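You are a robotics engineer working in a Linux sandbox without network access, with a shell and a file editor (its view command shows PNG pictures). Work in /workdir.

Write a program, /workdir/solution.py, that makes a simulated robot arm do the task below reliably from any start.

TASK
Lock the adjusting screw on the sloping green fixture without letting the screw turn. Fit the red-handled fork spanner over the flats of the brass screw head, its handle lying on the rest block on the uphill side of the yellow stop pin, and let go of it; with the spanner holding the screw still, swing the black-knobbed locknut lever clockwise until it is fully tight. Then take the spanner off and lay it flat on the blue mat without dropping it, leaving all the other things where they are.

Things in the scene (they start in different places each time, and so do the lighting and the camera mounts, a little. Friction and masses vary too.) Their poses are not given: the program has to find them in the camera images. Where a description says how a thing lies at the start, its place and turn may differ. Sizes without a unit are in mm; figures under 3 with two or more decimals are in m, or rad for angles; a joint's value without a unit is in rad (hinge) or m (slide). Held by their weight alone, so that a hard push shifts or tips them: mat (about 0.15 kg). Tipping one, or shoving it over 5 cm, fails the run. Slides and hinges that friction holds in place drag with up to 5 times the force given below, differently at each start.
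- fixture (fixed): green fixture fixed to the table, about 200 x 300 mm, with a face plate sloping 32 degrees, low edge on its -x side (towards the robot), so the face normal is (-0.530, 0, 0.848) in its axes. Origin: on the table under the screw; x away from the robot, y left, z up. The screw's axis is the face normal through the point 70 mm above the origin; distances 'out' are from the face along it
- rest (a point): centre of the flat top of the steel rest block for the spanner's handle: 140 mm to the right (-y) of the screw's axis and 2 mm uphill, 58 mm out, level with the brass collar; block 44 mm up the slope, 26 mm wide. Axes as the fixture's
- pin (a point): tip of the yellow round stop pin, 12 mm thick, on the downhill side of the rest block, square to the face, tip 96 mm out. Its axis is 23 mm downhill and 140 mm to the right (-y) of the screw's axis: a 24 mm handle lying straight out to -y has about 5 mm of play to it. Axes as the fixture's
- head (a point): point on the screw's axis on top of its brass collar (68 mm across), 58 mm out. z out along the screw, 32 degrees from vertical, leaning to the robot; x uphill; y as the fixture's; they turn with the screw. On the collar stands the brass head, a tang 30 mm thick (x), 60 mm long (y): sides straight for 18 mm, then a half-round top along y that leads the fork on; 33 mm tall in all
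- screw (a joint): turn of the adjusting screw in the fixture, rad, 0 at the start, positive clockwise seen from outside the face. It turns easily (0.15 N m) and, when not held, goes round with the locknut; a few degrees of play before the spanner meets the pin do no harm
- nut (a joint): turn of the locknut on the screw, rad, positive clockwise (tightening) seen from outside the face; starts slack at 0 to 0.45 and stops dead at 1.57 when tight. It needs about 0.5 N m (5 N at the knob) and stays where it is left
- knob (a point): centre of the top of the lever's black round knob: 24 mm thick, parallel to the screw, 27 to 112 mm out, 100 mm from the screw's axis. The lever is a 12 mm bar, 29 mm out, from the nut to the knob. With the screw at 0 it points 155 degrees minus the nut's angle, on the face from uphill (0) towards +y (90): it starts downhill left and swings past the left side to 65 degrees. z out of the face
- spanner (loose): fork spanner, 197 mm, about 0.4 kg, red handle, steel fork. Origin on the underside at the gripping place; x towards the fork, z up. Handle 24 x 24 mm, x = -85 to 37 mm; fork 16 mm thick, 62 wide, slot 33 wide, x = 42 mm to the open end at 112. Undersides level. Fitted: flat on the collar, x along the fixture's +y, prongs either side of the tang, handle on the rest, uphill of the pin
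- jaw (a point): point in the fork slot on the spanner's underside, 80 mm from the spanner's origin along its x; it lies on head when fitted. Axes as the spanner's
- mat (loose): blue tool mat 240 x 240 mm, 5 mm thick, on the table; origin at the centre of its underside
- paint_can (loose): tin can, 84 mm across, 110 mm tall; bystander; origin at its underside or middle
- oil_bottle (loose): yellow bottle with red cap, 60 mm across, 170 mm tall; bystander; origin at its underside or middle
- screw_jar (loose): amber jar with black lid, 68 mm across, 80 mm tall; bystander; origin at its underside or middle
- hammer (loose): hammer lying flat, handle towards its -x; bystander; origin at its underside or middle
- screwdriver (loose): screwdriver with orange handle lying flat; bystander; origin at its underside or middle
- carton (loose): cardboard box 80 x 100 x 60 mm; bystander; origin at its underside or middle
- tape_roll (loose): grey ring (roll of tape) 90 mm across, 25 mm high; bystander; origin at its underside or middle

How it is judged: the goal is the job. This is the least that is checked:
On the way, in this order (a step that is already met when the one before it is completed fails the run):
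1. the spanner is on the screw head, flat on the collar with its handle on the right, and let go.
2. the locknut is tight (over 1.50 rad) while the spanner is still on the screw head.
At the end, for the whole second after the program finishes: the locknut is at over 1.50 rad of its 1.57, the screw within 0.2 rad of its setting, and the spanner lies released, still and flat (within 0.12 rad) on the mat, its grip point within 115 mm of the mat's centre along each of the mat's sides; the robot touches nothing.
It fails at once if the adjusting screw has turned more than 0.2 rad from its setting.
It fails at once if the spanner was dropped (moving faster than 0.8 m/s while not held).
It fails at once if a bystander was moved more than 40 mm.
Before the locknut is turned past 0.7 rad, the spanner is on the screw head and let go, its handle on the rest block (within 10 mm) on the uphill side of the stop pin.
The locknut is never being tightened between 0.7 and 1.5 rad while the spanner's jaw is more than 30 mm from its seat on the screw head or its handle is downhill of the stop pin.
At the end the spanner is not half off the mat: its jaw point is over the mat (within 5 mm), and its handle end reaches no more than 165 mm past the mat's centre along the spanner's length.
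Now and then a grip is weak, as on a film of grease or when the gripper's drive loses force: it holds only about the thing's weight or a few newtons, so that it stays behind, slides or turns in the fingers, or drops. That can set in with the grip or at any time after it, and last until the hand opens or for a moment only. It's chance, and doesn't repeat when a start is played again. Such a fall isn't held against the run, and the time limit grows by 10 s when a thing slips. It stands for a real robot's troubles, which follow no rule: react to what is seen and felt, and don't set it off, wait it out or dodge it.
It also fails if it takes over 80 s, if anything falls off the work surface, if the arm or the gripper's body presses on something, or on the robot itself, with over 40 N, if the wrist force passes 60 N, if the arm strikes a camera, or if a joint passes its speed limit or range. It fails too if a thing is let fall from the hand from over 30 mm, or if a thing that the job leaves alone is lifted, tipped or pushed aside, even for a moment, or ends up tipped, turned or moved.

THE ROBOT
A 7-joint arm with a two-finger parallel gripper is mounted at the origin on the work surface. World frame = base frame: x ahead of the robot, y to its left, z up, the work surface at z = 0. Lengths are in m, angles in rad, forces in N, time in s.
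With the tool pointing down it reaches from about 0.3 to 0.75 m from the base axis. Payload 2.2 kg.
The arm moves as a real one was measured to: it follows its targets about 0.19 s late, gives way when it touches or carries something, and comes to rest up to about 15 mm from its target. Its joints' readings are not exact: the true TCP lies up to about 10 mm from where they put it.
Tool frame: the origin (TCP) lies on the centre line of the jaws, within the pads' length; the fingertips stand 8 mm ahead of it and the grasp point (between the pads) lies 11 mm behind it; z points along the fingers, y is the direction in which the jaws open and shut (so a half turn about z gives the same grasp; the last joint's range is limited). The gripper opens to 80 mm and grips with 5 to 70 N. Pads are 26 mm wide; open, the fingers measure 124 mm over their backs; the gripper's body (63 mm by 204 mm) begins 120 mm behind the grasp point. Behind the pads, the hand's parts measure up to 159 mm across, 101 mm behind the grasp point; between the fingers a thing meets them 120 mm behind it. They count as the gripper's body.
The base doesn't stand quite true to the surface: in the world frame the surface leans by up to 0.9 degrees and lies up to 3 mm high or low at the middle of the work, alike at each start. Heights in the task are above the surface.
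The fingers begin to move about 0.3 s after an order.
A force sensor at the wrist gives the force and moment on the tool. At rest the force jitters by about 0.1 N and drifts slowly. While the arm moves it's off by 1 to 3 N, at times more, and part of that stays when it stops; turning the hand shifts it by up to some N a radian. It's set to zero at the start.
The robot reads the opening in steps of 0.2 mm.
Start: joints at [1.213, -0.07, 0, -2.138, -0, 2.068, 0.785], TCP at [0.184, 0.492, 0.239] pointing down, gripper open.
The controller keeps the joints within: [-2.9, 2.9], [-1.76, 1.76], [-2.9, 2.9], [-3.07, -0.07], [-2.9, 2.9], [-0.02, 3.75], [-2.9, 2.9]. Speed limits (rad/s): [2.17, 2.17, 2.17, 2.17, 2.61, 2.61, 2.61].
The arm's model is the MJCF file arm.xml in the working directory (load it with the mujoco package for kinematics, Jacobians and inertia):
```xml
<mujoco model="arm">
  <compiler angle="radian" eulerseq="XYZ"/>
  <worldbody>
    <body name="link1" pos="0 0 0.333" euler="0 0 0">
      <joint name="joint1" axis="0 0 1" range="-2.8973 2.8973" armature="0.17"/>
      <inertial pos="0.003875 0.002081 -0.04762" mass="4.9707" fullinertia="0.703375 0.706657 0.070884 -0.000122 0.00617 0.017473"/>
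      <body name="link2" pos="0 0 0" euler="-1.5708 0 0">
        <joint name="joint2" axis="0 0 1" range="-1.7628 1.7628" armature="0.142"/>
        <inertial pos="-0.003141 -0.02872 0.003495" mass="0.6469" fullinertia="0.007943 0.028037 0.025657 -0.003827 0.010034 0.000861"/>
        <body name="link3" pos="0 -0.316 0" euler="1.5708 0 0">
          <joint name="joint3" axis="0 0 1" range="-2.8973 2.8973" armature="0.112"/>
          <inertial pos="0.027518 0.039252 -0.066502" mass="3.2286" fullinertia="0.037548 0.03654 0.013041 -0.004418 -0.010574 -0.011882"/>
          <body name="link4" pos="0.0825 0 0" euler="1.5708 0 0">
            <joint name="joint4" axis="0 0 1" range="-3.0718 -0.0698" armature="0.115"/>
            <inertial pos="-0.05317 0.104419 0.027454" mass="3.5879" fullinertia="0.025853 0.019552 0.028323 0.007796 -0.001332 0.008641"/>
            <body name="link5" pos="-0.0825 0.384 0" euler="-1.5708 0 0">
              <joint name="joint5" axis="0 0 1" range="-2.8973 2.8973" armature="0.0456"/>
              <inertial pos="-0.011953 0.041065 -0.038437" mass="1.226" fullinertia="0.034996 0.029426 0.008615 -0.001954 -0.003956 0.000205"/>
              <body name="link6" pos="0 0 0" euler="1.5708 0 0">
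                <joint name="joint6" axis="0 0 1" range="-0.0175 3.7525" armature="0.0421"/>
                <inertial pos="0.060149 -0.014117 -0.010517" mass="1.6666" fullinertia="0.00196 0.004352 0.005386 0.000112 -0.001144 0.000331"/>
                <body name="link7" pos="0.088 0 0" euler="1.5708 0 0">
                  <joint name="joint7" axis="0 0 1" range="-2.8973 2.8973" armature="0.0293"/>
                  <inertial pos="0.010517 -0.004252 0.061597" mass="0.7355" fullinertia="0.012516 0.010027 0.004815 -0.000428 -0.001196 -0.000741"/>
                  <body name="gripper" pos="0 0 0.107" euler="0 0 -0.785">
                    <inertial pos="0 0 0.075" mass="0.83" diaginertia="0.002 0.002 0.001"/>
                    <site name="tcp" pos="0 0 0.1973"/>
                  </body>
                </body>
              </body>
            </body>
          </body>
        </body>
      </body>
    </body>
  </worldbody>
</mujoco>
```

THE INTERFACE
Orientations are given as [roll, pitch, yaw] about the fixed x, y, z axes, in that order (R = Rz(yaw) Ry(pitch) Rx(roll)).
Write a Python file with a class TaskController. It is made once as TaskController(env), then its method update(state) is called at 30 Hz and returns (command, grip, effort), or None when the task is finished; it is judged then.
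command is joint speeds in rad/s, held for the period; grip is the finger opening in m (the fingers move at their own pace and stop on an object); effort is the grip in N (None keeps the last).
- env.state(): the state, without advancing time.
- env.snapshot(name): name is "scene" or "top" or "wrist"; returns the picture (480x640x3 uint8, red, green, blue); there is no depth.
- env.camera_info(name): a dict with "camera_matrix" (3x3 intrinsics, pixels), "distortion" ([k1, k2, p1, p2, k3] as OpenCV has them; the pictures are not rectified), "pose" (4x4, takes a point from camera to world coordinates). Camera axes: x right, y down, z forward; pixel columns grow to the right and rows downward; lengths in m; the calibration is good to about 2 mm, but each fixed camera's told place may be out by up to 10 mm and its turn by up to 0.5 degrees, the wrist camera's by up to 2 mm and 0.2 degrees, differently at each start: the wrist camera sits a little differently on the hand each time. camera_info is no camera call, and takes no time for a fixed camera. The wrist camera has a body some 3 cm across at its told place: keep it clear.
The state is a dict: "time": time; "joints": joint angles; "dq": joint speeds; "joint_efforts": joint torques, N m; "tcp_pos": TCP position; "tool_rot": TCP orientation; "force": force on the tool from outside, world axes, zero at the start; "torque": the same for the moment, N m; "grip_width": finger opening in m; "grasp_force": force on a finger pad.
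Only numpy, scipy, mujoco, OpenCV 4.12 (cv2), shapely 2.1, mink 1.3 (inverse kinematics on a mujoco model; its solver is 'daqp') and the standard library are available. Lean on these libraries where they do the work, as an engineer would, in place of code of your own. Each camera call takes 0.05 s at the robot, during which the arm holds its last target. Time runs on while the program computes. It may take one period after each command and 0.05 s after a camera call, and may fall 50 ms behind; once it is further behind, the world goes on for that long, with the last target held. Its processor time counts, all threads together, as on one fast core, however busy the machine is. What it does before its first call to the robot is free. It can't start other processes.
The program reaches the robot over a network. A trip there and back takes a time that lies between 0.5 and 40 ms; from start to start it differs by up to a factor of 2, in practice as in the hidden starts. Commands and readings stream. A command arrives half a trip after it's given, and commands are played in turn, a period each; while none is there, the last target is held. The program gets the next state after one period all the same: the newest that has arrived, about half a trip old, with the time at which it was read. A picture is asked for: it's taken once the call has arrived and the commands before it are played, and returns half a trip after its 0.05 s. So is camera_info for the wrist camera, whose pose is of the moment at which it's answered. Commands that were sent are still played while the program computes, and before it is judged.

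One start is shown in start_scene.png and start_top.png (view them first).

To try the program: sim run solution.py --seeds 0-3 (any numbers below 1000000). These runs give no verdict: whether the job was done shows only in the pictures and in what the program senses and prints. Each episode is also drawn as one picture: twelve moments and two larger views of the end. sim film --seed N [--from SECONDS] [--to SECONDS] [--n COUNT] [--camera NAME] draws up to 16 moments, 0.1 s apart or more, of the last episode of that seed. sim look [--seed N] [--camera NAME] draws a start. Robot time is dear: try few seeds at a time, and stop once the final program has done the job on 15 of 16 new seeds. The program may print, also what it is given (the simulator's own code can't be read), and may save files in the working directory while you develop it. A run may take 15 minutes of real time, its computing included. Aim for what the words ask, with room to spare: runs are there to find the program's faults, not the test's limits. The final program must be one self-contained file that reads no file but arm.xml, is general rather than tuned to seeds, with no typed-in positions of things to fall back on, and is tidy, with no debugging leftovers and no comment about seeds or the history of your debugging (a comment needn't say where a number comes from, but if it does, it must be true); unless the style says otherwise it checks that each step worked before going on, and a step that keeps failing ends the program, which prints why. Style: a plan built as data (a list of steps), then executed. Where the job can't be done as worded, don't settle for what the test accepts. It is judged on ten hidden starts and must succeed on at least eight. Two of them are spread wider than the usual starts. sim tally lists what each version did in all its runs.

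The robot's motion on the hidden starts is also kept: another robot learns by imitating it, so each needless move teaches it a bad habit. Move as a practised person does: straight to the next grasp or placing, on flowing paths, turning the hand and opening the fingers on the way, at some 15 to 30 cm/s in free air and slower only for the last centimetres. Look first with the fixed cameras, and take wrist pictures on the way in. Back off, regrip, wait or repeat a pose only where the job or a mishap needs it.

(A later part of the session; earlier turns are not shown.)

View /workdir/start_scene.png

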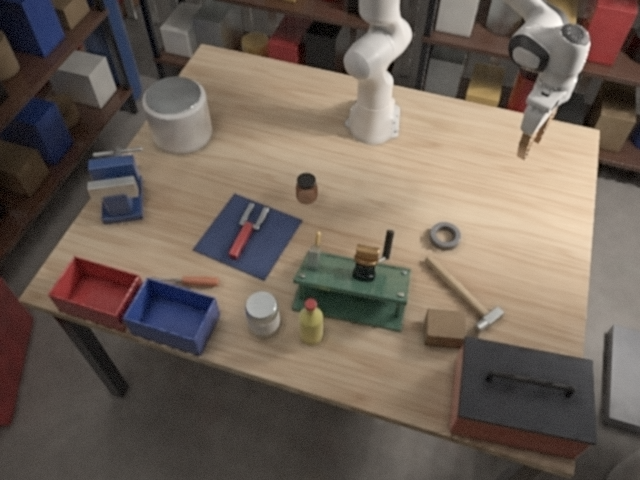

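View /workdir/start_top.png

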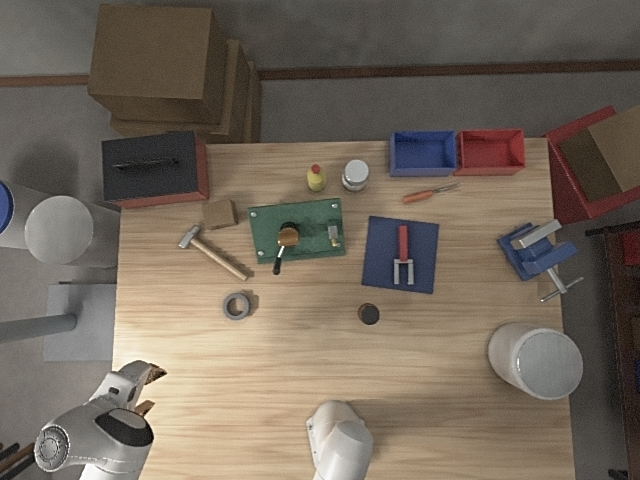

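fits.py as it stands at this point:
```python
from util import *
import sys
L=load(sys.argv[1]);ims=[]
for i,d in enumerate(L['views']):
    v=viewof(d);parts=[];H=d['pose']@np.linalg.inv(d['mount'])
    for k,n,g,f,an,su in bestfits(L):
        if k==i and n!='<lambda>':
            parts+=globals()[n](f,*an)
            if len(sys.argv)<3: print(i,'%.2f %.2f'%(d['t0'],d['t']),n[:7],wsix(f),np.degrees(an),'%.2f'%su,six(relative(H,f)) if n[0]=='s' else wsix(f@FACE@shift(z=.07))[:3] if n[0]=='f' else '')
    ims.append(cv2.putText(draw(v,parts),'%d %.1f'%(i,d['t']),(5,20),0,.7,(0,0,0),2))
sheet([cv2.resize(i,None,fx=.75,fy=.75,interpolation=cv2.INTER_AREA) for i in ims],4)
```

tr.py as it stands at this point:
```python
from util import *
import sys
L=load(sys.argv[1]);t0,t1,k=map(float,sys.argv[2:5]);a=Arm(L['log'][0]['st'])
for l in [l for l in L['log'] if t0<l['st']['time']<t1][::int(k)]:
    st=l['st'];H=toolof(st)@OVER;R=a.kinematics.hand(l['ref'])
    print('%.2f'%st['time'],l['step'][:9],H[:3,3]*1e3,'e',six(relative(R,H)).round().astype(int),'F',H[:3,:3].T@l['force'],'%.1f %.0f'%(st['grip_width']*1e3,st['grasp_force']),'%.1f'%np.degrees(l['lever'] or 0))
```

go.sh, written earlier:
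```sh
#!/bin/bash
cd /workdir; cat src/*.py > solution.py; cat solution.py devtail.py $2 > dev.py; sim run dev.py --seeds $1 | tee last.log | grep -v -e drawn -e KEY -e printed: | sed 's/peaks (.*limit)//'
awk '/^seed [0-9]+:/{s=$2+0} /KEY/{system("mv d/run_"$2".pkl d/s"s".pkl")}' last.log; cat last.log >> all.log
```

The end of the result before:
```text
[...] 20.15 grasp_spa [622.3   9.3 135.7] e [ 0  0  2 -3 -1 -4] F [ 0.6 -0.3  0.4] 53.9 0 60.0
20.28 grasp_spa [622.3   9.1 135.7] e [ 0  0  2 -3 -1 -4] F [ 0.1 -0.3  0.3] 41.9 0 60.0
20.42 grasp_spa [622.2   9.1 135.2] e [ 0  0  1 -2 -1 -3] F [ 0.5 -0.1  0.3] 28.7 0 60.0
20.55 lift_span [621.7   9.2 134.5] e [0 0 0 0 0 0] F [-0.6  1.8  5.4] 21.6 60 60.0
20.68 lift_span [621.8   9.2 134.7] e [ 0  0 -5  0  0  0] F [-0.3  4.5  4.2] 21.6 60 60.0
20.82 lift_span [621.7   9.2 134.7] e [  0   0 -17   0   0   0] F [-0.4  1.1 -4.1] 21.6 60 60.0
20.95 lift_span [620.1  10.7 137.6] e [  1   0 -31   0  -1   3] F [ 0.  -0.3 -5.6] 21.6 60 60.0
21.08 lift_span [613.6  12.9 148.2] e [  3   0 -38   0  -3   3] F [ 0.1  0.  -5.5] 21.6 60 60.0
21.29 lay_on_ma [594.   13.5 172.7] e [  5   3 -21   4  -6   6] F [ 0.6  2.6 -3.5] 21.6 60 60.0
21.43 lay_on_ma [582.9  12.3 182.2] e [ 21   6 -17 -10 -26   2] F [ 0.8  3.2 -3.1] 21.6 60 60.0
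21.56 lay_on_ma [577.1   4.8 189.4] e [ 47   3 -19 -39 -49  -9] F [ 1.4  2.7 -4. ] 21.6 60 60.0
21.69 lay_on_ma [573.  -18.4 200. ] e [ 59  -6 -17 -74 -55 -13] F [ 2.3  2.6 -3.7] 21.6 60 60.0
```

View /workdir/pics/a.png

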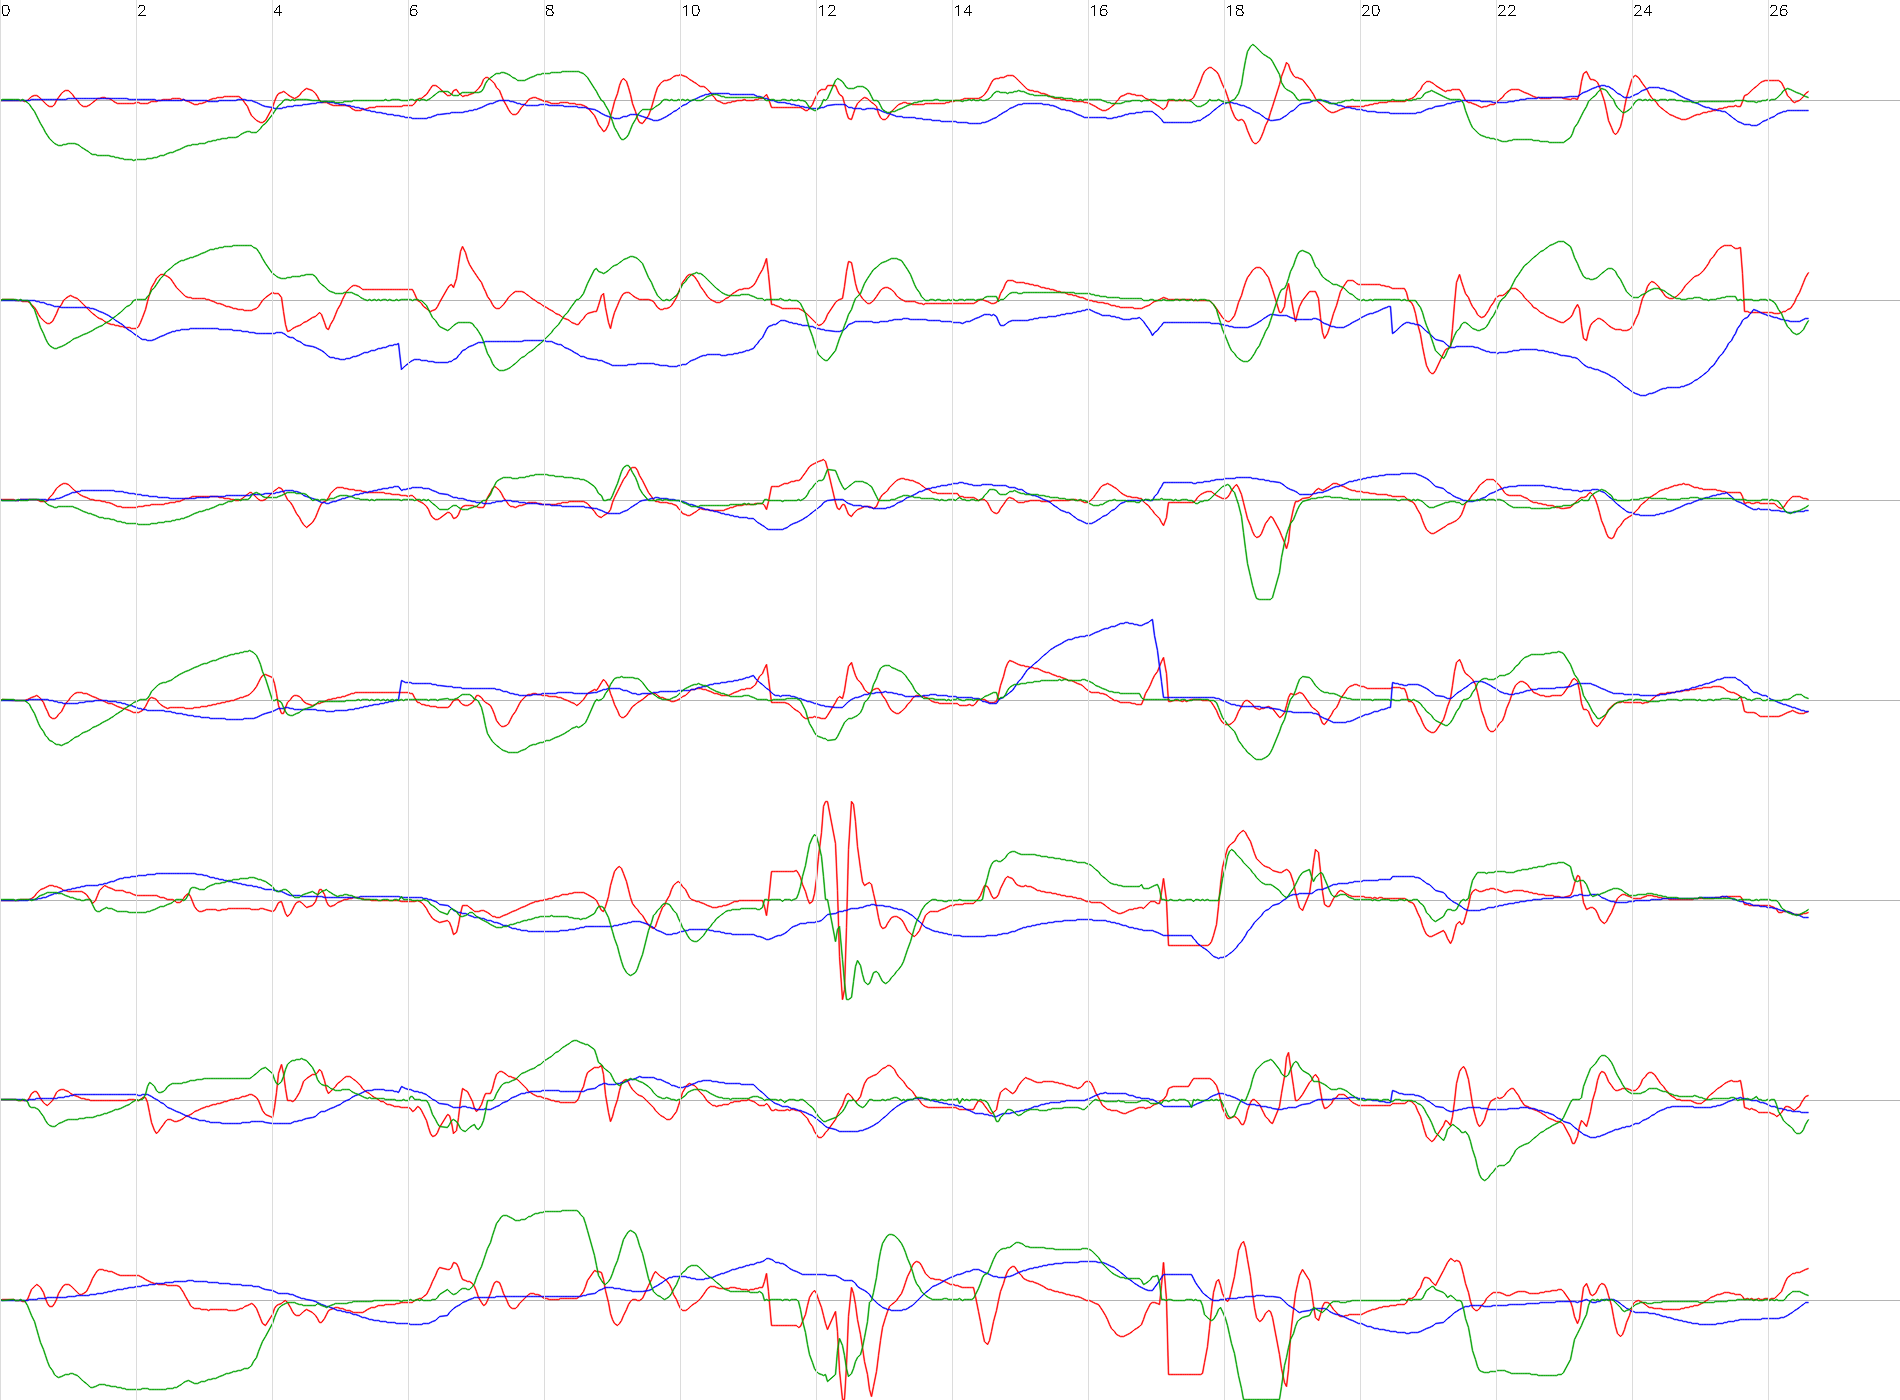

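```bash
cd /workdir; cat > inj.sh <<'E'
#!/bin/bash
# seeds, fault list
cat > d/inj.py <<X

_FAULTS=$2
_T2=TaskController
class TaskController(_T2):
    def update(s,st):
        r=_T2.update(s,st)
        if r is None: return r
        t0=s.__dict__.setdefault('t0',{});t0.setdefault(_L['log'][-1]['step'],st['time'])
        for step,a,b,g,e in _FAULTS:
            if step in t0 and a<=st['time']-t0[step]<b and r[1]==0: r=(r[0],g,e)
        return r
$3
X
./go.sh $1 d/inj.py
E
chmod +x inj.sh; ./inj.sh 12 "[('carry_to_screw',0.2,0.5,0.03,60),('tighten_nut',0,8,0,5)]"; ./inj.sh 13 "[('lay_on_mat',0.4,0.7,0.03,60)]"
```

```text
seed 12: ran (43.83 s, 0.68 s of it while the program computed)
  : {'wrist_N': 25.92, 'joint_speed': 0.58}
    6.9 s, carry it to the screw: the spanner slipped out of the fingers
    12.5 s, lift the spanner: the spanner slides in the fingers
    12.6 s, free the hand: the spanner slipped out of the fingers
    27.7 s, return to the spanner, checking the lever: the hand is held up on its way
    28.4 s, find the spanner again: the hand is held up on its way
    Done: the locknut is tight and the spanner lies on the mat.
1 run
seed 13: ran (41.13 s, 1.12 s of it while the program computed)
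  : {'wrist_N': 13.18, 'joint_speed': 0.69}
    21.7 s, lay it on the mat: the spanner slipped out of the fingers
    27.1 s, grasp the spanner again: the spanner isn't seen where it should be
    Done: the locknut is tight and the spanner lies on the mat.
1 run
```

```bash
cd /workdir; python fits.py 12 | sed -n '7,30p' | cut -c1-150; cp pics/a.png pics/b.png; python tr.py 12 22.5 30 5 | cut -c1-125; python fits.py 13 | tail -12
```

View /workdir/pics/b.png

View /workdir/pics/a.png

```text
3 5.83 5.91 spanner [ 411.4 -212.    34.   -16.3   15.8 1083.6] [] 0.97 [ -2.8   0.7 -12.7   0.  -13.3   2.9]
4 8.64 8.72 spanner [ 413.8 -214.7   10.1    5.    23.6 1111.2] [] 0.98 [ -54.5    9.3 -288.5   -0.2   27.4    2.3]
5 10.38 10.46 spanner [ 412.  -207.7    9.6   -2.3   25.9 1118.4] [] 0.97 [  2.    2.5 -58.9 -10.2  -5.3   9.6]
6 12.46 12.53 spanner [ 416.1 -208.2   14.     4.4   63.5 1123.1] [] 0.93 [ -7.5  -0.1 -30.7   0.3  42.5   1. ]
7 13.20 13.28 spanner [ 415.4 -209.3   10.1   -2.1   26.4 1119.2] [] 0.93 [ -6.1  -3.6 -84.7  -0.5  12.9   2.2]
8 13.85 13.93 spanner [ 415.5 -208.7   10.5   -2.    26.3 1120.8] [] 0.97 [ -4.5   4.2 -63.6   8.5   0.2   6.3]
9 15.89 15.97 spanner [ 419.7 -204.4   33.9  -14.5   15.1 1130.8] [] 0.95 [ -4.4   0.7 -13.    0.  -13.1   2.1]
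10 17.60 17.68 spanner [ 555.8   19.2  229.  -504.6   70.5 1432.1] [] 0.68 [ -4.7   0.7 -13.8   0.1 -22.8   1.8]
10 17.60 17.68 fixture [ 679.2  102.1    2.   -29.9   22.2 -120.4] [152.3] 0.93 [638.6 109.4 130.1]
11 18.38 18.46 spanner [ 603.3   34.6  168.8 -547.8   88.5 1445. ] [] 0.75 [ -4.4   0.7 -13.1   0.4 -16.1   1.8]
11 18.38 18.46 fixture [ 674.1  103.8    2.3  -25.    18.7 -120.2] [152.6] 0.80 [634.  110.7 130.6]
12 21.06 21.13 spanner [ 629.3   36.8  121.3 -546.9   78.2 1434.5] [] 0.93 [ -13.8    5.7  -60.3   18.4   -2.6 -129.1]
12 21.06 21.13 fixture [ 673.6  104.4    0.3  -28.8   20.2 -110.8] [152.] 0.90 [633.  111.2 128.4]
13 29.60 29.68 spanner [ 633.    26.2  118.4 -550.7   75.4 1416.5] [] 0.66 [  47.7    1.8 -176.8 -528.8 -341.1 1037.6]
14 29.68 29.99 spanner [ 633.3   22.9  119.5 -550.7   75.9 1414.5] [] 0.69 [  41.   -16.8 -175.8 -535.1 -332.  1013.4]
14 29.68 29.99 fixture [ 677.6   89.6    2.   -21.8   28.4 -130.3] [58.4] 0.85 [638.   98.1 130.3]
15 34.89 34.97 spanner [ 632.4   34.4  120.6 -543.    93.1 1413.6] [] 0.82 [ -39.3   18.8 -102.1   16.6   15.9  138.5]
15 34.89 34.97 fixture [ 675.   103.4    2.9  -19.9   24.1 -122.1] [59.2] 0.75 [635.6 111.  131.3]
16 35.37 35.45 spanner [ 629.8   37.3  122.1 -542.5   91.9 1421.8] [] 0.84 [ 13.2   2.2 -54.9  -0.3  -1.4  17. ]
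17 37.38 37.46 spanner [ 615.9   37.7  143.5 -545.7   70.9 1428.6] [] 0.69 [ -6.3   0.8 -14.1   0.1 -21.1   2.4]
18 38.99 39.07 spanner [ 404.1 -215.7  161.2  -52.9   60.3 1417.9] [] 0.86 [ -5.8   0.6 -15.8   0.1 -36.6   2.6]
18 38.99 39.07 mat_mod [ 384.9 -232.8    6.7   -2.6   21.  2997.3] [] 0.98 
19 42.43 42.52 spanner [ 386.  -250.1   11.4  -13.4   22.6 1413.9] [] 0.98 [ -3.8   4.8 -74.8  11.8 -32.7  -4. ]
22.53 tighten_n [558.9 163.3  88.2] e [-2  2 -1  0 -3  1] F [-0.8  1.  -0.8] 55.9 0 152.0
22.70 tighten_n [558.3 167.2  88.6] e [ 1 -1  0 -4 -4  6] F [-0.2  0.5 -0.2] 51.9 0 152.0
22.87 tighten_n [557.6 169.3  88.6] e [ 2 -2  1 -6 -5  7] F [-0.4  0.4 -0.2] 36.2 0 152.0
23.03 tighten_n [557.7 168.8  88.5] e [ 2 -2  1 -5 -4  6] F [0.5 0.3 1. ] 22.8 5 152.0
23.20 tighten_n [557.7 168.7  88.4] e [ 2 -2  1 -4 -4  4] F [ 1.  -0.8  1.2] 22.8 5 152.0
23.37 tighten_n [557.8 168.6  88.4] e [ 2 -2  1 -4 -3  3] F [ 1.2 -1.1  1.4] 22.8 5 152.0
23.53 tighten_n [557.8 168.6  88.4] e [0 0 0 0 0 0] F [ 1.5 -1.2  1.5] 22.8 5 152.0
23.70 tighten_n [557.8 168.6  88.5] e [ 1  3  0 -1 -1 34] F [ 1.7 -1.1  1.4] 22.8 5 151.0
23.87 tighten_n [557.9 168.9  88.6] e [  1  15   1  -2  -2 136] F [1.3 1.1 1.4] 22.8 5 150.8
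24.03 tighten_n [559.6 169.1  89. ] e [ -3  28   0  14   5 193] F [-0.2  7.3  4.4] 22.8 5 150.2
24.20 tighten_n [564.9 175.6  92. ] e [ -6  34   0  21   9 203] F [-0.8  8.2  2.5] 23.0 5 145.2
24.37 tighten_n [574.4 183.3  97.2] e [ -9  35   0  24  17 202] F [-3.  10.8  1.6] 35.7 5 140.9
24.53 tighten_n [586.9 193.  104.4] e [ -9  32   0  19  14 202] F [-2.6 10.1  1.6] 45.1 5 133.3
24.70 tighten_n [600.5 201.4 112.4] e [ -7  29   0  14  12 201] F [-3.4  9.7  0.8] 48.2 5 123.5
24.87 tighten_n [614.3 206.6 120.9] e [ -6  26  -1  10  10 198] F [-1.8 10.7  0.8] 50.7 5 114.2
25.03 tighten_n [627.9 208.2 129.4] e [ -6  25  -1   8  11 195] F [-2.7 10.1 -1.3] 55.8 5 106.1
25.20 tighten_n [641.3 206.3 137.8] e [ -7  22  -2   7  11 178] F [-1.2 10.5  0.4] 63.0 5 98.6
25.37 tighten_n [655.6 200.1 147.9] e [ -7  12  -2   3   9 117] F [-1.1  9.7 -2. ] 80.4 5 92.5
25.53 tighten_n [665.4 197.1 154.4] e [-5  7 -2  0  5 77] F [-1.7  9.8 -0. ] 80.4 5 85.1
25.70 tighten_n [671.4 194.  158.4] e [-4  5 -2 -1  3 68] F [-2.   9.4 -0.2] 80.4 5 80.4
25.87 tighten_n [675.5 191.4 161.2] e [-4  6 -2  0  4 72] F [-2.1  9.5 -0.8] 78.8 5 76.6
26.03 tighten_n [679.4 189.1 163.7] e [-3  7 -2  1  3 75] F [-2.4  9.7 -0.6] 74.7 5 72.4
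26.20 tighten_n [683.6 185.8 166.5] e [-3  8 -3  1  3 77] F [-1.9  8.7 -1.1] 73.2 5 68.4
26.37 tighten_n [687.6 181.7 169.5] e [-2  8 -3  1  3 79] F [-2.3  9.8 -1.7] 73.7 5 64.7
26.53 tighten_n [691.6 177.  172.6] e [-2  8 -3  0  3 81] F [-1.6  8.8 -2.7] 74.5 5 61.0
26.70 tighten_n [695.3 171.8 175.4] e [-2  7 -3 -1  3 82] F [-1.6  9.5 -2.8] 76.2 5 57.4
26.87 tighten_n [698.5 166.2 177.8] e [-2  7 -3 -2  4 82] F [-4.7  8.9 -1.4] 80.3 5 54.6
27.03 tighten_n [697.9 164.5 176.8] e [-4 10 -4  3 10 67] F [-9.5 12.8  4.4] 80.4 7 54.1
27.20 tighten_n [696.7 163.3 175.6] e [ -2   0   0   3   3 -32] F [-7.8 13.4  6.1] 80.4 7 54.1
27.37 return_to [693.6 170.2 173.7] e [ -1   8  -1  11   2 -26] F [-3.7 10.9 -3.5] 65.4 5 54.1
27.53 return_to [687.9 184.  168.7] e [ -1  23 -16  24   2  -4] F [-0.7 21.6 -6.2] 32.1 11 54.1
27.70 find_span [686.1 186.3 168.4] e [0 0 0 0 0 0] F [  4.3  18.7 -18. ] 27.5 10 54.1
27.87 find_span [684.7 180.6 177.1] e [ 0 -7  2 -5 -2 -3] F [-0.3  8.7 -7.2] 43.8 5 54.1
28.03 find_span [685.4 175.4 180.4] e [  0  -8 -17  -7 -13  -2] F [ 3.2  7.4 -8.8] 55.4 4 54.1
28.20 find_span [682.3 175.9 185.7] e [ 12  17 -40   6 -87  32] F [ 0.9  4.7 -6.6] 56.1 3 54.1
28.37 find_span [668.9 173.2 207.1] e [  29   47  -41   -9 -159   58] F [ 2.9  8.9 -9.5] 56.1 5 54.1
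28.53 find_span [657.9 130.8 256.2] e [ -7 -33  26 -12  61 -25] F [ 1.  -2.4  1.4] 55.9 0 54.1
28.70 find_span [655.9 114.7 265.1] e [ -5 -29  16 -20   4  -1] F [ 0.7 -1.9  0.6] 55.9 0 54.1
28.87 find_span [656.6 133.  250.1] e [  21   24  -19  -47 -120   57] F [ 1.   0.9 -0.8] 55.9 0 54.1
29.03 find_span [644.2 118.  255.9] e [  36   44  -30 -126 -151   51] F [0.6 0.9 0.3] 55.9 0 54.1
29.20 find_span [627.4  77.7 284.1] e [  38   32  -13 -169 -114   21] F [ 0.4 -2.7  1.7] 55.9 0 54.1
29.37 find_span [604.7  39.  295.5] e [ 13  10  -4 -98 -36   1] F [-0.2 -1.6  0.9] 55.9 0 54.1
29.53 find_span [592.1  12.6 295.6] e [ -8 -10  -4 -18   9 -13] F [-0.5 -2.   0.4] 55.9 0 54.1
7 18.04 18.12 fixture [602.5 114.3   2.1 -24.4  17.9 -78.7] [59.] 0.81 [562.4 119.6 130.4]
8 18.48 18.55 spanner [ 558.9   41.9  121.6 -549.8   57.8 1462.5] [] 0.80 [  5.8   5.3 -60.1   2.9 -20.6  -0.7]
9 20.42 20.48 spanner [ 546.4   47.1  140.1 -549.2   46.4 1467. ] [] 0.72 [ -6.9  -0.3 -14.5   0.4  -2.3  -2. ]
10 23.42 23.48 spanner [  843.4  -495.1     6.1   103.8  -319.4 -1247. ] [] 1.00 [ -323.7  -383.5  -298.1   497.8    65.  -2859.8]
11 27.04 27.12 spanner [  854.1  -487.3    50.6    11.4  -150.7 -1223.8] [] 0.07 [ 115.2   91.2  -22.  -193.7   75.4   26.7]
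12 29.02 29.08 spanner [ 333.3 -315.2    1.4   -4.8   31.1 2952.6] [] 0.00 [ -219.6  -378.7  -186.8  -192.5   -70.4 -2044.9]
14 31.18 31.26 spanner [ 443.3 -108.4    8.1   38.1    4.  1578. ] [] 0.93 [  36.6   12.  -281.8   -2.7   27.2 2623.8]
15 33.61 33.67 spanner [ 443.7 -100.5   10.    -4.1   29.9 1578.1] [] 0.78 [  0.7  -2.5 -55.5  -7.8   2.    5.3]
16 35.61 35.67 spanner [ 448.  -101.8   33.8  -14.8   -5.1 1578.3] [] 0.89 [ -3.7  -0.8 -14.3   0.1 -39.5   8.3]
17 37.01 37.08 spanner [ 383.1 -284.6  160.9  -25.4   15.1 1581.9] [] 0.88 [ -3.3  -0.9 -15.7   0.3 -54.    8.1]
17 37.01 37.08 mat_mod [ 371.3 -303.3    6.5   -1.6   26.9 2952.1] [] 0.95 
18 39.74 39.82 spanner [ 371.  -318.    17.1    1.7   24.6 1579.2] [] 0.87 [  3.3   7.7 -85.2  25.7 -62.6   6.4]
```

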